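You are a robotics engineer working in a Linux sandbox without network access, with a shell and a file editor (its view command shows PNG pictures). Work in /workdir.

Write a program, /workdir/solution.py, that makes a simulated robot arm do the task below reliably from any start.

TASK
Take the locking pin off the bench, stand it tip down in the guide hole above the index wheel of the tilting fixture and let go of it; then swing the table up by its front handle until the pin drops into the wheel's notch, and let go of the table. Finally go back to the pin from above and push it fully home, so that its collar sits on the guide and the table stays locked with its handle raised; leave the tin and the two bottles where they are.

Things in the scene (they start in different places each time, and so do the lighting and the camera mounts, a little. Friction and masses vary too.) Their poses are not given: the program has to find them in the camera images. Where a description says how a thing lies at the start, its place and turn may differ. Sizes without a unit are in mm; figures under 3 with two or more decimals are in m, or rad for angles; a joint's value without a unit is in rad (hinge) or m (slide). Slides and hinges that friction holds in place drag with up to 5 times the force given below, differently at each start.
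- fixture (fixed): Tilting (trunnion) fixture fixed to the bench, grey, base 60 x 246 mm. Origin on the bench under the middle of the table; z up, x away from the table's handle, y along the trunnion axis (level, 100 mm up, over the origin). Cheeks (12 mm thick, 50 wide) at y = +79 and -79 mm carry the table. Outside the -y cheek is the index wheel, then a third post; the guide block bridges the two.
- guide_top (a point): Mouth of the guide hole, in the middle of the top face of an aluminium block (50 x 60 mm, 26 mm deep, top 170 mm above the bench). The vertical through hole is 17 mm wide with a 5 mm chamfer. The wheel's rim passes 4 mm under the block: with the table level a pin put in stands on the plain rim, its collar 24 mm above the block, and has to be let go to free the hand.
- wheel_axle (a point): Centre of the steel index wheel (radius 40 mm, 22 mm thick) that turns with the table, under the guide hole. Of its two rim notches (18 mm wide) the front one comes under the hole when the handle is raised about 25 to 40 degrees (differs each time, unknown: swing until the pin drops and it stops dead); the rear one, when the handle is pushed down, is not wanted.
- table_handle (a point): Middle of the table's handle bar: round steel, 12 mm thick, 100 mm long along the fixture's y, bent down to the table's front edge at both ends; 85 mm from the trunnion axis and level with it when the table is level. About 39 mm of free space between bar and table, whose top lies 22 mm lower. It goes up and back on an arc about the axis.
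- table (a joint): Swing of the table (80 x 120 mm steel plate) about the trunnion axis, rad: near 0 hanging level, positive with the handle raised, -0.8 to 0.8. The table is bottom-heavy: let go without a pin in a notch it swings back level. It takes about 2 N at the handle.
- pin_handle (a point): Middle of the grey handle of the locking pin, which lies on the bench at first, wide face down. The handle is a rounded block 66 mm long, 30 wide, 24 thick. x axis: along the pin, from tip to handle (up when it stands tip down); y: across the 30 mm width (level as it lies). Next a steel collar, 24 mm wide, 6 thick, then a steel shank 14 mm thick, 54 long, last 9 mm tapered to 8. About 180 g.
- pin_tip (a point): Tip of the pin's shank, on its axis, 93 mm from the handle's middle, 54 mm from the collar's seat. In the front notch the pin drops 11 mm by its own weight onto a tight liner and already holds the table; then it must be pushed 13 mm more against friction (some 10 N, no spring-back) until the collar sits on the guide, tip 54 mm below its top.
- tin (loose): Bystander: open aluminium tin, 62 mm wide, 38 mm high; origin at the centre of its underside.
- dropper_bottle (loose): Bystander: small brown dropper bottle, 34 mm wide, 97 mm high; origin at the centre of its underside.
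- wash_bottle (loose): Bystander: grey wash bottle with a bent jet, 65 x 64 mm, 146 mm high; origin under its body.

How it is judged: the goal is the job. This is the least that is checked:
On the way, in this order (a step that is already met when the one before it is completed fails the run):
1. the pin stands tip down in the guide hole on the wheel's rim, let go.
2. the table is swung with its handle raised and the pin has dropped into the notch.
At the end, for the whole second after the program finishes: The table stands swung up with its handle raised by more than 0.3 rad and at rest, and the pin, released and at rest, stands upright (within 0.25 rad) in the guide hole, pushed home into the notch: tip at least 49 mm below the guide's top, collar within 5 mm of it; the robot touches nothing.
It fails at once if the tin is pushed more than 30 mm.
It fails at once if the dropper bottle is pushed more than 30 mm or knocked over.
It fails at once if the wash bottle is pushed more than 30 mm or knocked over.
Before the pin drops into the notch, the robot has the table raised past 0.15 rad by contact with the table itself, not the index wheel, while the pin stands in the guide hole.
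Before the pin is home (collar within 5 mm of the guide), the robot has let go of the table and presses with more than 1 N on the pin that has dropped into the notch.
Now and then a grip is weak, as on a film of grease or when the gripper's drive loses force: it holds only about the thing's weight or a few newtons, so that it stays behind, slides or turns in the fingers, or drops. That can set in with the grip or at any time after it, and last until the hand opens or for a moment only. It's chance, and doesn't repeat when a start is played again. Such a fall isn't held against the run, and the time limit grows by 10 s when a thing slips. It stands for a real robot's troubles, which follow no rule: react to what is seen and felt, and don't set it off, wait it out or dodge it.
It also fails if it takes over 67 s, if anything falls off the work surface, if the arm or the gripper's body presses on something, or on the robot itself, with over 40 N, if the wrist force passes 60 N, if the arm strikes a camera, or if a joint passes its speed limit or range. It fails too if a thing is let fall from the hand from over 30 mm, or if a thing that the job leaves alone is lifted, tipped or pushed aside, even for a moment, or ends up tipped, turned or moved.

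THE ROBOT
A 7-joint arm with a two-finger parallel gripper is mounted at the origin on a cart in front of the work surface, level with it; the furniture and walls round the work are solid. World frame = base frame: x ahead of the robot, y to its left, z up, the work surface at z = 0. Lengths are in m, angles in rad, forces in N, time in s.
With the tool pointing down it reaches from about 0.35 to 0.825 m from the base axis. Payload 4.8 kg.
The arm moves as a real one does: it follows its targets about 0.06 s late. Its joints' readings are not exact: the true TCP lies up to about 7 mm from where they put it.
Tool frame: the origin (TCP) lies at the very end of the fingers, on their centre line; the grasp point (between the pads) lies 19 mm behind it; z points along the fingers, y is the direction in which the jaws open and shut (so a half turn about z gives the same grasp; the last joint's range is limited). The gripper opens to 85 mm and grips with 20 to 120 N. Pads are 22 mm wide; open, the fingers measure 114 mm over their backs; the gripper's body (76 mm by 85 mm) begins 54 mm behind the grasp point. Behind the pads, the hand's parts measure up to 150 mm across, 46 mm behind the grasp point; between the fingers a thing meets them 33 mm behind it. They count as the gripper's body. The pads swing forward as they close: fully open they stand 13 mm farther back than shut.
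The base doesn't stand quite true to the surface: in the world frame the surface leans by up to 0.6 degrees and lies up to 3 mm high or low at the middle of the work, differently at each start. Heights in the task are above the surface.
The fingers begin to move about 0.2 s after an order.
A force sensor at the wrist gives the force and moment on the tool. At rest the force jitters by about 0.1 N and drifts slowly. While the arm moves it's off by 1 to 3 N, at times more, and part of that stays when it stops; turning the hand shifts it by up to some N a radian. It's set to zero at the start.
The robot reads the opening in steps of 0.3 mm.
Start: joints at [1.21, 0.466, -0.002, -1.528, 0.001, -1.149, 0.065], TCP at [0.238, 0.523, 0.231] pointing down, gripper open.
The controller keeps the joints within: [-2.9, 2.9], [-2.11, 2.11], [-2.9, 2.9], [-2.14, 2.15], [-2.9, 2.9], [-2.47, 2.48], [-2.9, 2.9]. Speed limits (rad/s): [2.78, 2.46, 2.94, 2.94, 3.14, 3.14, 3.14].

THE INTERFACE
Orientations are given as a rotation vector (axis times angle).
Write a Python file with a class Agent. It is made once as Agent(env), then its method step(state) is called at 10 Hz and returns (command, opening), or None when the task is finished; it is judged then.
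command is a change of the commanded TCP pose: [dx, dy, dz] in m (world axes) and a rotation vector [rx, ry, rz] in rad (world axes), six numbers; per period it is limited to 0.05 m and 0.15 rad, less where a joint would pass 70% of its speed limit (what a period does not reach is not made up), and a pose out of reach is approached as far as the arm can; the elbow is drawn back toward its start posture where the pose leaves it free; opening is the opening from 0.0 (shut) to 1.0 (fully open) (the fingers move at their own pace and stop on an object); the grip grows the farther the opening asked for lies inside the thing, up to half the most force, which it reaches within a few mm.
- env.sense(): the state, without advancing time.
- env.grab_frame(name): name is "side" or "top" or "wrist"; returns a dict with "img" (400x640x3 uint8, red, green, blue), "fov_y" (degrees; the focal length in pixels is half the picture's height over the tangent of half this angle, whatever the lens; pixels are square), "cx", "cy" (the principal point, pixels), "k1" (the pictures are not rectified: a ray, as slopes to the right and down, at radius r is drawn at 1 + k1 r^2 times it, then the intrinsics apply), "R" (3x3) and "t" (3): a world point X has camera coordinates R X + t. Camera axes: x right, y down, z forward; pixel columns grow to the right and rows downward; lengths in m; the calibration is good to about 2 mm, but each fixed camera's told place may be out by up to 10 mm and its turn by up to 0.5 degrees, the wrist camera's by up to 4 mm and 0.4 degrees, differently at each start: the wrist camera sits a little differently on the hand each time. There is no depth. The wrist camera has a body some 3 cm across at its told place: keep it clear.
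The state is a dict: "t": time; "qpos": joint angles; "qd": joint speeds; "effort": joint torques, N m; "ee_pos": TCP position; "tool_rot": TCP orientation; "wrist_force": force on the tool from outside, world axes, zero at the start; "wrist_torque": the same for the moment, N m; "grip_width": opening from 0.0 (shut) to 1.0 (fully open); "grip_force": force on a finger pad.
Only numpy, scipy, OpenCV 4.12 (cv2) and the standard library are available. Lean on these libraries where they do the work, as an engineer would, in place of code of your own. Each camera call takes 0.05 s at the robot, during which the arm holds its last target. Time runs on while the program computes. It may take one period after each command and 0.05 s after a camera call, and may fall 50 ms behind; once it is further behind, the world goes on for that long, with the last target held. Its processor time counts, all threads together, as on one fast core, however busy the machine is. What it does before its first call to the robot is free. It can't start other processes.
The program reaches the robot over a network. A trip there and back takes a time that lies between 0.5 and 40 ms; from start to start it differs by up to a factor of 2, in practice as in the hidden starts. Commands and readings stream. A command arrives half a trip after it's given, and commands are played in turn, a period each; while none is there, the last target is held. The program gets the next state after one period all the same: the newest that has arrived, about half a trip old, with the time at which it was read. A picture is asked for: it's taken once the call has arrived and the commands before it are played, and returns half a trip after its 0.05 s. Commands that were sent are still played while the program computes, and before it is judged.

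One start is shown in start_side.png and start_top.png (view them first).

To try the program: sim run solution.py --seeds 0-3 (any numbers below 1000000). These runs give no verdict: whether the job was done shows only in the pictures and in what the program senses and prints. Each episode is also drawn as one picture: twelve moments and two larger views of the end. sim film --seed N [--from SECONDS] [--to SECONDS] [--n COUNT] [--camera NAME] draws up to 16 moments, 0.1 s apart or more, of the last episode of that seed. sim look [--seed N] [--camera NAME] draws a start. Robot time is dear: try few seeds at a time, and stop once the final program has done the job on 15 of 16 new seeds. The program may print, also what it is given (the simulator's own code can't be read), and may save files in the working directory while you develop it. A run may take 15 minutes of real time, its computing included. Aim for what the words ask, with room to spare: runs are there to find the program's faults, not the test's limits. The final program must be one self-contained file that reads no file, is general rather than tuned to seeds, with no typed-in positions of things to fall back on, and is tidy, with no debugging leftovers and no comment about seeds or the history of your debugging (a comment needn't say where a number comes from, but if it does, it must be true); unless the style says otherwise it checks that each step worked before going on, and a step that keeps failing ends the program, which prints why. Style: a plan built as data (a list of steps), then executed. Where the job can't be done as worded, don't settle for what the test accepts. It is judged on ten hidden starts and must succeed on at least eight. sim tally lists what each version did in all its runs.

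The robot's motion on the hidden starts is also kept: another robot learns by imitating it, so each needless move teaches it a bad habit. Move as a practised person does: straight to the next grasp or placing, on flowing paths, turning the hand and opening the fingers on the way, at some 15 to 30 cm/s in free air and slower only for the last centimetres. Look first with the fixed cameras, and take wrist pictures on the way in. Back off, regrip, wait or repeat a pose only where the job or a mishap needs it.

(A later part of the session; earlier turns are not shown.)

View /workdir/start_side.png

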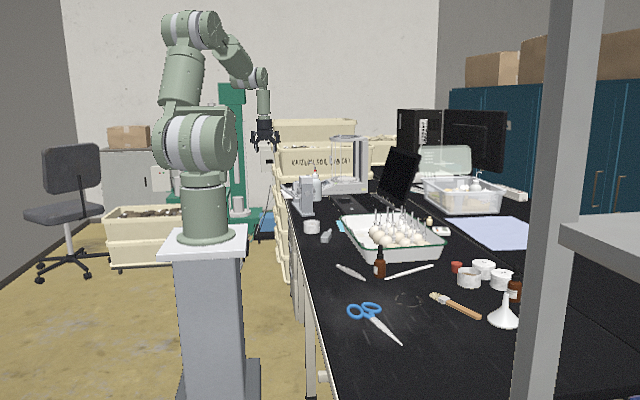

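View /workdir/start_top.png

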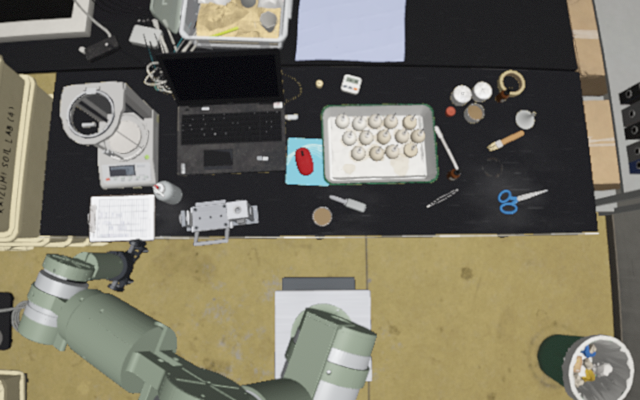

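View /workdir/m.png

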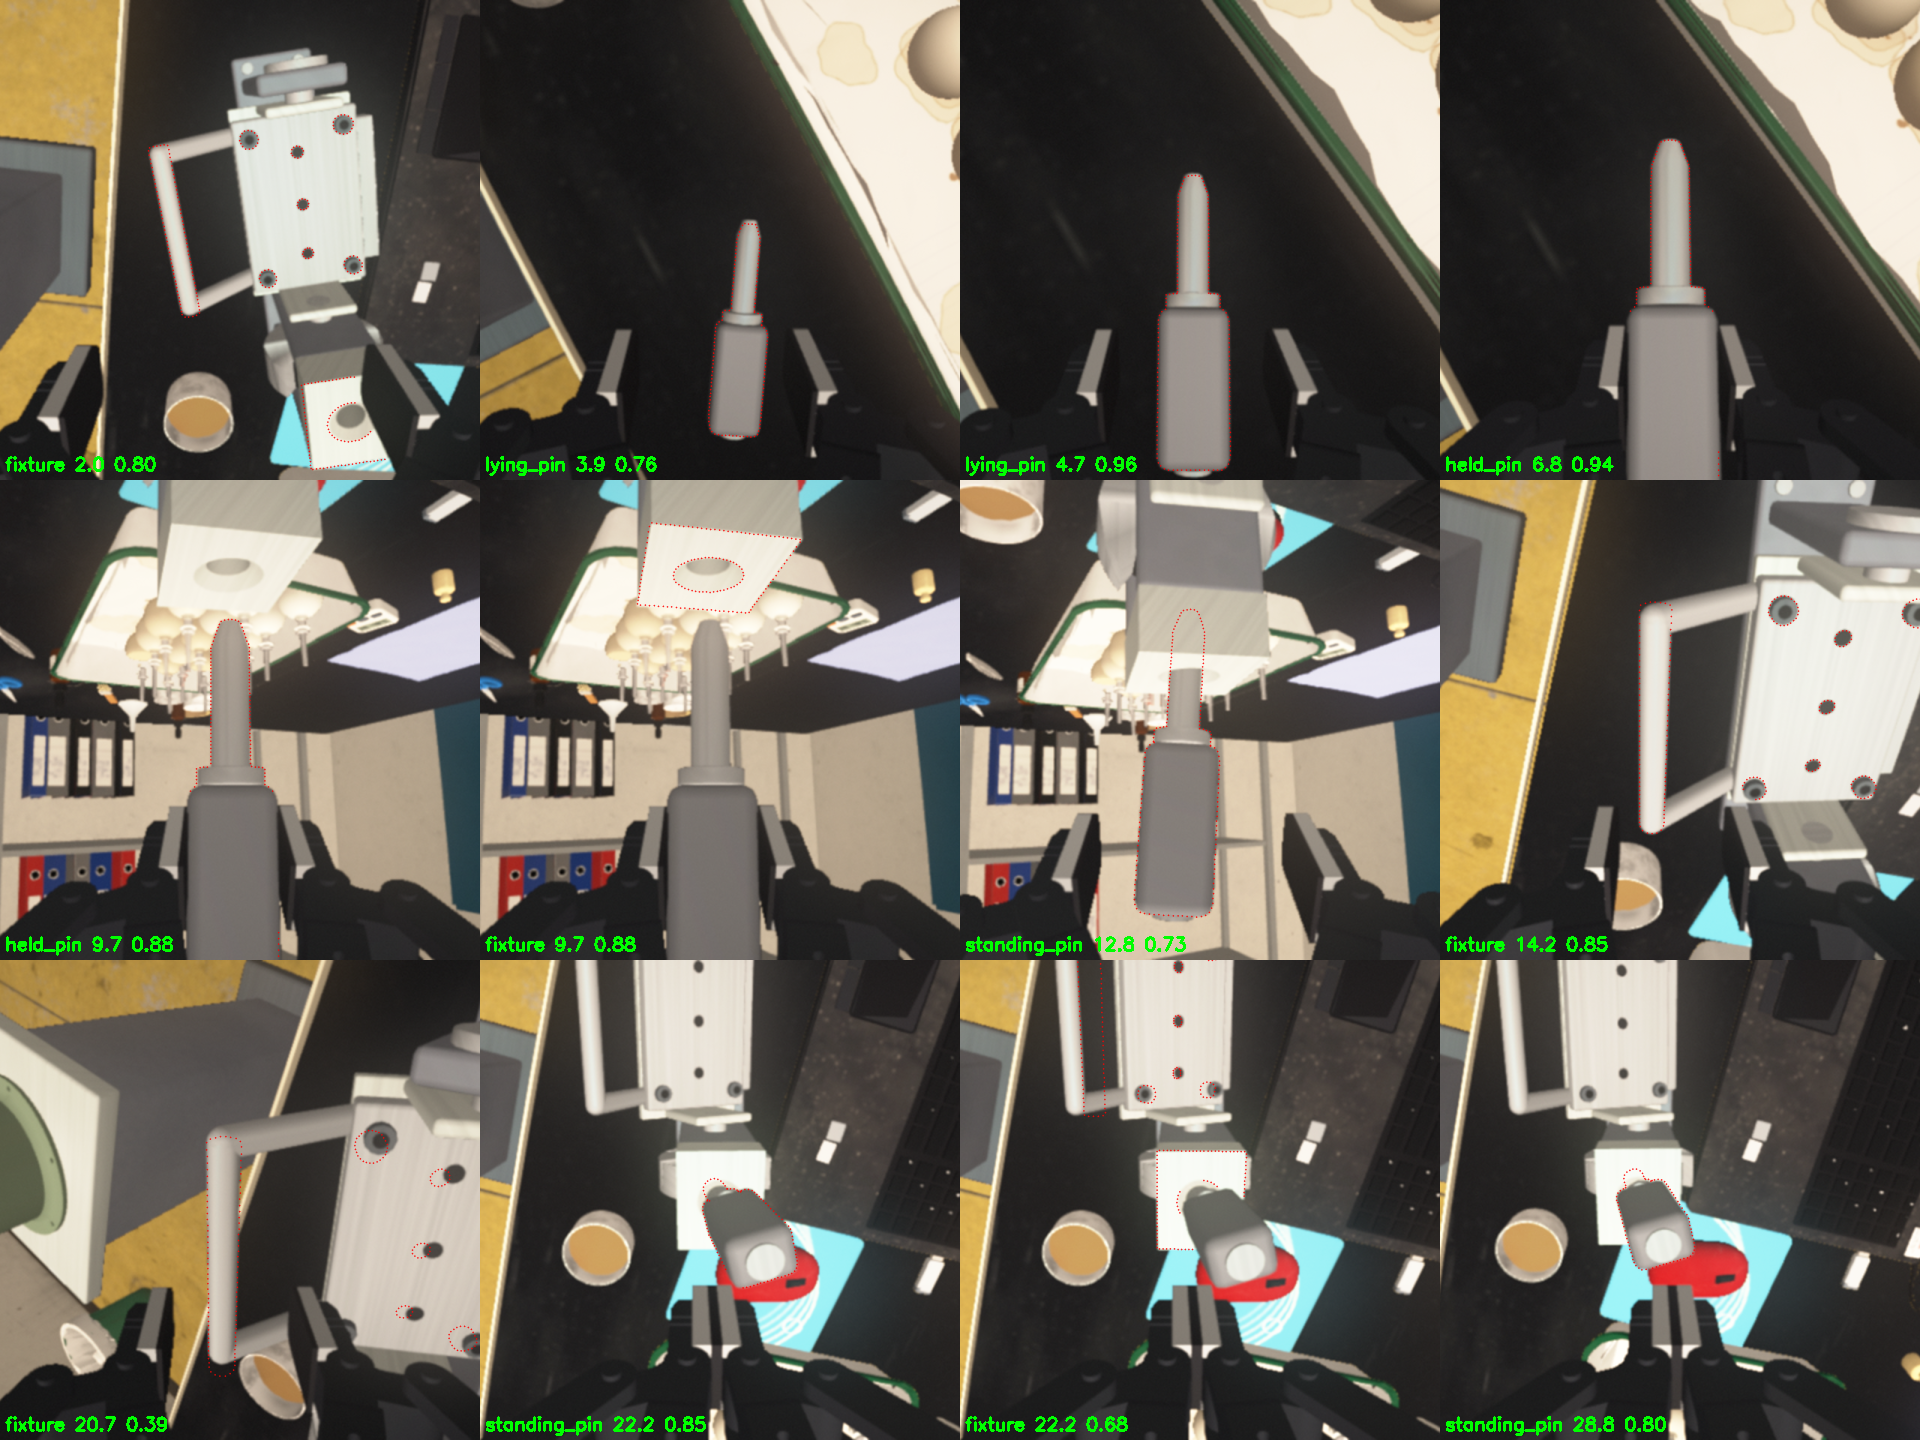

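```bash
cd /workdir; cat > sysid.py <<'E'
import numpy as np,pickle
from scipy.spatial.transform import Rotation as Rot
class Agent:
    def __init__(s,env):
        s.log=[];C=[]
        def mv(d,n,w,rest):
            p=np.convolve(np.ones(n),w);p/=p.sum();C.extend([np.array(d)*k for k in p]+[np.zeros(6)]*rest)
        H=np.hanning(8)[1:-1]
        mv([.2,-.33,.07,0,0,.43],15,H,15)
        mv([0,0,-.04,0,0,0],2,H,14);mv([0,0,.04,0,0,0],2,np.ones(7),14)
        mv([0,0,0,0,.5,0],6,H,15);mv([0,0,0,0,-.5,0],6,np.ones(7),15)
        mv([0,0,.003,0,0,0],1,[1],10);mv([.003,0,0,0,0,0],1,[1],10);mv([0,.003,0,0,0,0],1,[1],10)
        mv([0,-.15,0,0,0,0],6,np.ones(7),12)
        s.C=C
    def step(s,st):
        s.log.append(st)
        if len(s.log)>len(s.C):
            p=s.log[0]['ee_pos'].copy();R=Rot.from_rotvec(s.log[0]['tool_rot']);np.set_printoptions(precision=1,suppress=True)
            for c,l in zip(s.C,s.log[1:]):
                p+=c[:3];R=Rot.from_rotvec(c[3:])*R
                print('%.1f'%(np.linalg.norm(c)*1e3),(np.r_[l['ee_pos']-p,(Rot.from_rotvec(l['tool_rot'])*R.inv()).as_rotvec()]+.7*c)*1e3)
            return
        return s.C[len(s.log)-1],1
E
sim run sysid.py --seeds 1
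```

```text
seed 1: ran (20.1 s)
  peaks (forces smoothed over 0.04 s; joint_speed as a share of its limit): {'wrist_N': 1.13, 'joint_speed': 0.29}
  printed:
    2.1 [-0.2  0.4 -0.1  0.  -0.  -0.5]
    8.9 [-1.1  2.5  0.3  1.3 -0.5  5.3]
    19.4 [-1.6  3.2  0.3  0.2 -0.7 11.2]
    29.9 [-0.5  1.  -0.1 -3.8 -1.7 13. ]
    36.7 [ 0.2  0.1  0.5 -3.1 -1.6 12.3]
    38.8 [ 0.9 -0.5  1.9 -1.4 -2.6 11.1]
    38.8 [ 1.6 -0.5  3.2  1.3 -4.   9.9]
    38.8 [ 2.3  0.1  3.8  4.3 -6.   9.6]
    38.8 [ 3.2  1.3  3.7  7.4 -8.3  9.6]
    38.8 [ 3.4  1.2  3.5  6.9 -8.6  9.7]
    38.8 [ 3.5  1.   3.3  6.2 -8.6  9.7]
    38.8 [ 3.6  0.8  3.3  5.7 -8.8  9.6]
    38.8 [ 3.7  0.6  3.3  5.3 -9.   9.6]
    38.8 [ 2.9 -0.4  2.5  3.3 -7.4  9.5]
    38.8 [ 0.5 -2.4  0.3 -0.6 -2.7  9.2]
    36.7 [-1.3 -3.7 -1.4 -3.2  1.1  8. ]
    29.9 [-0.9 -3.6 -0.9 -2.5  0.   5.1]
    19.4 [-0.3 -3.5  0.3 -0.9 -2.4  1.5]
    8.9 [-0.3 -3.1  1.   0.1 -3.7 -0.9]
    2.1 [-0.5 -2.   1.8  1.8 -3.7 -1.8]
    0.0 [-0.1 -1.2  2.1  2.  -3.9 -1.5]
    0.0 [-0.1 -1.   1.4  1.1 -2.3 -1. ]
    0.0 [-0.3 -0.1  0.6  0.9 -0.4  0.6]
    0.0 [-0.3  0.5  0.3  1.3  0.6  1.5]
    0.0 [-0.1  0.6  0.2  1.6  1.   1.5]
    0.0 [0.  0.7 0.1 2.  1.3 0.9]
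    0.0 [ 0.1  1.  -0.   2.4  1.7  0.1]
    0.0 [ 0.2  1.3 -0.1  2.8  1.9 -0.3]
    0.0 [ 0.3  1.6 -0.2  3.1  2.2 -0.6]
    0.0 [ 0.3  1.8 -0.3  3.5  2.4 -0.9]
    0.0 [ 0.4  2.  -0.3  3.8  2.4 -1.1]
    0.0 [ 1.   1.4  0.4  2.5  0.4 -0.4]
    0.0 [ 1.3  1.4  1.3  3.2 -1.3 -0.3]
    0.0 [ 1.6  1.4  2.   3.6 -2.7 -0.1]
    0.0 [ 1.8  1.4  2.3  3.7 -3.4 -0.1]
    1.1 [ 1.5  1.2  2.3  3.2 -2.7  0. ]
    4.6 [-0.5  0.2  2.3  1.2  1.4 -0. ]
    8.9 [ 0.4  0.3  3.6  3.8 -4.2 -0.5]
    10.9 [ 0.7  0.   3.9  4.  -6.7 -1.2]
    8.9 [ 0.1 -0.9  1.6  0.2 -3.2 -0.4]
    4.6 [-0.6 -1.9 -1.3 -4.8  2.5  0.2]
    1.1 [-0.5 -2.  -2.5 -6.8  4.9  0.7]
    0.0 [-0.2 -1.  -2.1 -4.7  4.5  0.7]
    0.0 [-0.3 -0.5 -2.1 -3.4  4.8  0.4]
    0.0 [-0.2 -0.3 -1.4 -2.1  3.5  0.3]
    0.0 [ 0.  -0.  -0.3 -0.4  1.6  0.3]
    0.0 [0.2 0.2 0.6 0.9 0.1 0.5]
    0.0 [ 0.3  0.4  0.9  1.5 -0.5  0.6]
    0.0 [ 0.3  0.5  0.9  1.7 -0.4  0.7]
    0.0 [ 0.4  0.6  0.9  1.9 -0.4  0.8]
    0.0 [ 0.4  0.6  0.9  2.  -0.3  0.9]
    0.0 [ 0.4  0.8  0.8  2.2 -0.2  1. ]
    0.0 [ 0.5  0.8  0.8  2.3 -0.2  1. ]
    0.0 [ 0.5  0.9  0.8  2.4 -0.1  0.3]
    0.0 [ 0.5  1.   0.7  2.6 -0.  -0.2]
    0.0 [ 0.1  0.8  0.5  2.4  0.7 -0.3]
    2.9 [-0.1  0.8 -0.1  2.9  0.3 -0.8]
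    5.7 [-1.9  0.1 -2.3  2.1  3.4 -1.4]
    5.7 [-4.2 -0.6 -3.   0.9  8.4 -1.9]
    5.7 [-2.1  0.7 -0.4  3.9  3.5 -1.7]
    5.7 [-0.2  0.9  1.6  3.9 -0.7 -0.7]
    5.7 [-0.1  0.8  1.7  3.3 -0.6 -0.5]
    5.7 [-0.1  0.5  1.3  2.2  0.3 -0.3]
    2.9 [ 0.4  0.7  1.4  2.4 -0.7 -0.2]
    0.0 [ 0.9  0.9  1.7  3.  -2.2 -0.1]
    0.0 [ 0.9  0.8  1.8  3.  -2.3 -0.1]
    0.0 [ 1.   0.9  1.8  2.9 -2.3 -0.1]
    0.0 [ 1.   0.9  1.8  2.8 -2.3 -0. ]
    0.0 [ 1.1  0.9  1.8  2.8 -2.4 -0. ]
    0.0 [ 1.1  0.9  1.8  2.8 -2.4 -0. ]
    0.0 [ 1.2  0.9  1.7  2.7 -2.4 -0. ]
    0.0 [ 1.2  0.9  1.7  2.7 -2.4 -0. ]
    0.0 [ 1.3  1.   1.7  2.7 -2.4 -0. ]
    0.0 [ 1.3  1.   1.7  2.7 -2.4  0. ]
    0.0 [ 1.3  1.   1.7  2.7 -2.4  0. ]
    0.0 [ 1.4  1.   1.7  2.6 -2.4 -0. ]
    0.0 [ 1.4  1.   1.6  2.6 -2.3  0. ]
    0.0 [ 0.7  0.6  1.   1.8 -0.8 -0. ]
    4.5 [-0.2 -0.   0.7  0.6  0.5 -0.5]
    19.0 [-3.2 -3.1  0.3 -4.9  3.5  0.4]
    41.7 [-5.2 -4.7  1.3 -7.   5.3  2.7]
    64.3 [-5.1 -4.   3.1 -4.9  4.7  2.4]
    78.9 [-4.4 -3.9  3.5 -5.3  5.5  1.3]
    83.3 [-3.5 -4.   2.2 -6.8  8.2 -0.3]
    78.9 [-2.6 -4.1  0.1 -8.6 11.3 -1.7]
    64.3 [-1.7 -4.1 -2.  -9.6 13.3 -2.5]
    41.7 [-0.9 -3.9 -4.  -9.7 14.  -2.3]
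    19.0 [-0.5 -3.8 -5.3 -8.8 13.8 -0.6]
    4.5 [-0.7 -2.5 -4.2 -5.8 10.5 -0.6]
    0.0 [-0.9 -1.3 -2.  -3.4  6.   0.1]
    0.0 [-0.7  0.   0.6 -0.3  1.1  0.8]
    0.0 [-0.4  0.9  2.4  2.4 -2.   0.7]
    0.0 [-0.2  1.4  2.6  4.  -2.  -0.1]
    0.0 [ 0.1  1.8  2.5  5.3 -1.4 -1. ]
    0.0 [ 0.2  2.2  2.4  6.5 -0.8 -1.6]
    0.0 [ 0.8  1.8  2.3  5.2 -1.2 -1.3]
    0.0 [ 1.3  1.4  2.2  4.  -1.7 -1. ]
    0.0 [ 1.1  1.1  1.8  3.  -0.6 -0.8]
    0.0 [ 0.1  0.6  0.9  1.3  2.4 -0.5]
    0.0 [-0.2  0.4  0.2  0.8  3.1 -0.5]
    0.0 [ 0.   0.4  0.3  1.   1.9 -0.6]
    0.0 [ 0.2  0.4  0.7  1.2  0.6 -0.7]
    0.0 [ 0.2  0.4  1.   1.4 -0.1 -0.7]
    0.0 [ 0.2  0.4  1.   1.4 -0.2 -0.7]
    11.9 [ 0.9  0.6  0.   1.7 -0.8 -1.1]
    23.8 [ 1.7  0.2 -1.6  2.3  0.6 -2.7]
    35.7 [ 1.6  0.  -2.2  2.9  0.6 -3. ]
    47.6 [ 1.8 -0.2 -1.4  3.  -2.3 -3.2]
    59.5 [ 2.2 -0.  -0.6  3.2 -5.6 -3.6]
    71.4 [ 2.6  0.1 -0.2  3.4 -7.9 -3.8]
    71.4 [ 2.1 -0.   0.5  3.1 -8.7 -3.7]
    59.5 [ 0.9 -0.2  2.4  3.8 -9.9 -2.5]
    47.6 [  0.2  -0.    4.4   5.4 -11.9  -1.2]
    35.7 [  0.    0.2   5.    6.1 -11.6  -0.4]
    23.8 [-0.3  0.2  4.4  5.6 -9.1  0.1]
    11.9 [-0.5  0.   3.5  4.6 -6.1  0.2]
    0.0 [-0.4 -0.   2.6  3.4 -3.1  0.2]
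    0.0 [-0.6 -0.6  1.9  2.1 -2.  -0.6]
    0.0 [-0.8 -1.2  0.4 -0.1  0.6 -1.4]
    0.0 [-1.1 -1.5 -0.9 -2.1  2.9 -1.6]
    0.0 [-1.4 -1.7 -1.6 -3.4  4.  -1.6]
    0.0 [-1.1 -1.6 -1.2 -3.4  3.  -0.5]
    0.0 [ 0.  -1.1  0.  -2.4  0.1  0.2]
    0.0 [ 0.7 -0.9  0.8 -1.9 -1.8  0.7]
    0.0 [ 0.6 -0.3  1.  -0.2 -1.7  0.3]
    0.0 [ 0.4 -0.   0.8  0.6 -1.1  0.1]
    0.0 [ 0.4  0.1  0.6  0.7 -0.6  0.1]
    0.0 [ 0.4  0.3  0.5  0.9 -0.3  0. ]
    0.0 [ 0.4  0.4  0.5  1.2 -0.3  0. ]
    0.0 [ 0.4  0.4  0.6  1.4 -0.5 -0. ]
    0.0 [ 0.5  0.5  0.7  1.6 -0.7 -0. ]
    3.0 [ 1.   0.8  0.4  2.3 -2.  -0.1]
    0.0 [ 1.6  1.1  0.1  2.5 -2.5  0. ]
    0.0 [ 1.5  1.1  0.6  2.5 -2.2 -0. ]
    0.0 [ 1.1  0.8  0.6  2.1 -1.4 -0.1]
    0.0 [ 0.7  0.6  0.6  1.8 -0.9 -0.1]
    0.0 [ 0.5  0.5  0.7  1.7 -0.6 -0.1]
    0.0 [ 0.3  0.4  0.7  1.6 -0.3 -0. ]
    0.0 [ 0.1  0.3  0.7  1.5 -0.2 -0.1]
    0.0 [-0.   0.3  0.7  1.5 -0.1 -0.1]
    0.0 [-0.2  0.2  0.8  1.5 -0.  -0.1]
    0.0 [ 0.2  0.4  1.2  2.  -0.9 -0.1]
    3.0 [ 0.3  0.8  1.7  2.7 -2.2  1.1]
    0.0 [ 0.1  1.8  1.6  2.4 -1.7  2.6]
    0.0 [0.5 1.7 0.3 1.1 0.4 2.2]
    0.0 [0.5 1.3 0.1 0.8 0.8 1.3]
    0.0 [0.6 0.9 0.1 0.8 0.8 0.6]
    0.0 [0.6 0.6 0.2 0.9 0.8 0.1]
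    0.0 [ 0.6  0.3  0.2  0.9  0.8 -0.5]
    0.0 [ 0.7  0.1  0.2  0.9  0.7 -1.1]
    0.0 [ 0.7 -0.2  0.2  0.9  0.7 -1.6]
    0.0 [ 0.7 -0.5  0.2  1.   0.7 -2.2]
    0.0 [ 0.6 -0.4  0.2  0.9  0.7 -1.8]
    3.0 [ 0.2 -0.4  0.3  0.9  0.7  0.2]
    0.0 [-0.5 -0.8  0.3  1.   0.7  0.6]
    0.0 [-0.8 -0.4  0.4  0.8  0.9  0.8]
    0.0 [-0.2  0.1  1.1  1.5 -0.3  1. ]
    0.0 [ 0.1  0.3  1.4  1.9 -1.   0.6]
    0.0 [ 0.1  0.5  1.4  1.9 -1.   1. ]
    0.0 [ 0.   0.8  1.5  1.9 -1.1  1.4]
    0.0 [ 0.1  0.6  1.6  2.1 -1.4  0.8]
    0.0 [ 0.   0.6  1.4  2.7 -0.7 -0.3]
    0.0 [ 0.   0.6  0.9  2.1  0.1 -0.4]
    0.0 [-0.   0.5  0.6  1.6  0.7 -0.4]
    3.6 [ 0.1  1.   0.5  1.2  0.7 -0.9]
    7.1 [0.8 3.1 0.7 0.4 0.2 5.5]
    10.7 [2.  3.9 0.9 0.8 0.6 6.8]
    14.3 [ 0.9  1.4  0.2 -0.9  3.7  4.9]
    17.9 [ 0.1 -0.7  0.2 -0.4  3.4  2.6]
    21.4 [ 0.1 -1.3  1.4  0.8  1.4  2.2]
    21.4 [ 0.3 -1.8  2.1  1.4  0.   1. ]
    17.9 [ 0.1 -2.5  2.2  1.3 -0.1 -1.7]
    14.3 [ 0.1 -2.6  2.1  1.2  0.1 -3.1]
    10.7 [ 0.2 -2.2  1.9  1.2  0.1 -3.2]
    7.1 [ 0.3 -1.5  1.3  1.1  0.3 -2.6]
    3.6 [ 0.2 -0.8  0.7  1.   1.  -1.9]
    0.0 [ 0.1 -0.4  0.5  1.1  1.  -2.3]
    0.0 [-0.  -0.7  0.7  1.4  0.5 -2.8]
    0.0 [-0.1 -0.7  0.8  1.8  0.1 -2.8]
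    0.0 [-0.1  0.2  0.8  2.6 -0.  -1. ]
    0.0 [-0.   0.9  0.7  3.3  0.1  0.3]
    0.0 [-0.   1.1  0.6  3.7  0.4  0.5]
    0.0 [-0.   1.2  0.5  4.   0.5 -0.1]
    0.0 [-0.1  1.4  0.5  4.4  0.6 -0.6]
    0.0 [-0.1  1.6  0.4  4.8  0.6 -0.9]
    0.0 [ 0.1  1.1  0.6  3.3  0.3 -0.4]
    0.0 [ 0.1  0.8  0.6  2.5  0.1 -0.3]
    0.0 [ 0.2  0.7  0.6  2.2  0.1 -0.2]
seed 1 drawn, picture: /workdir/pics/film_29_1.png
1 run
```

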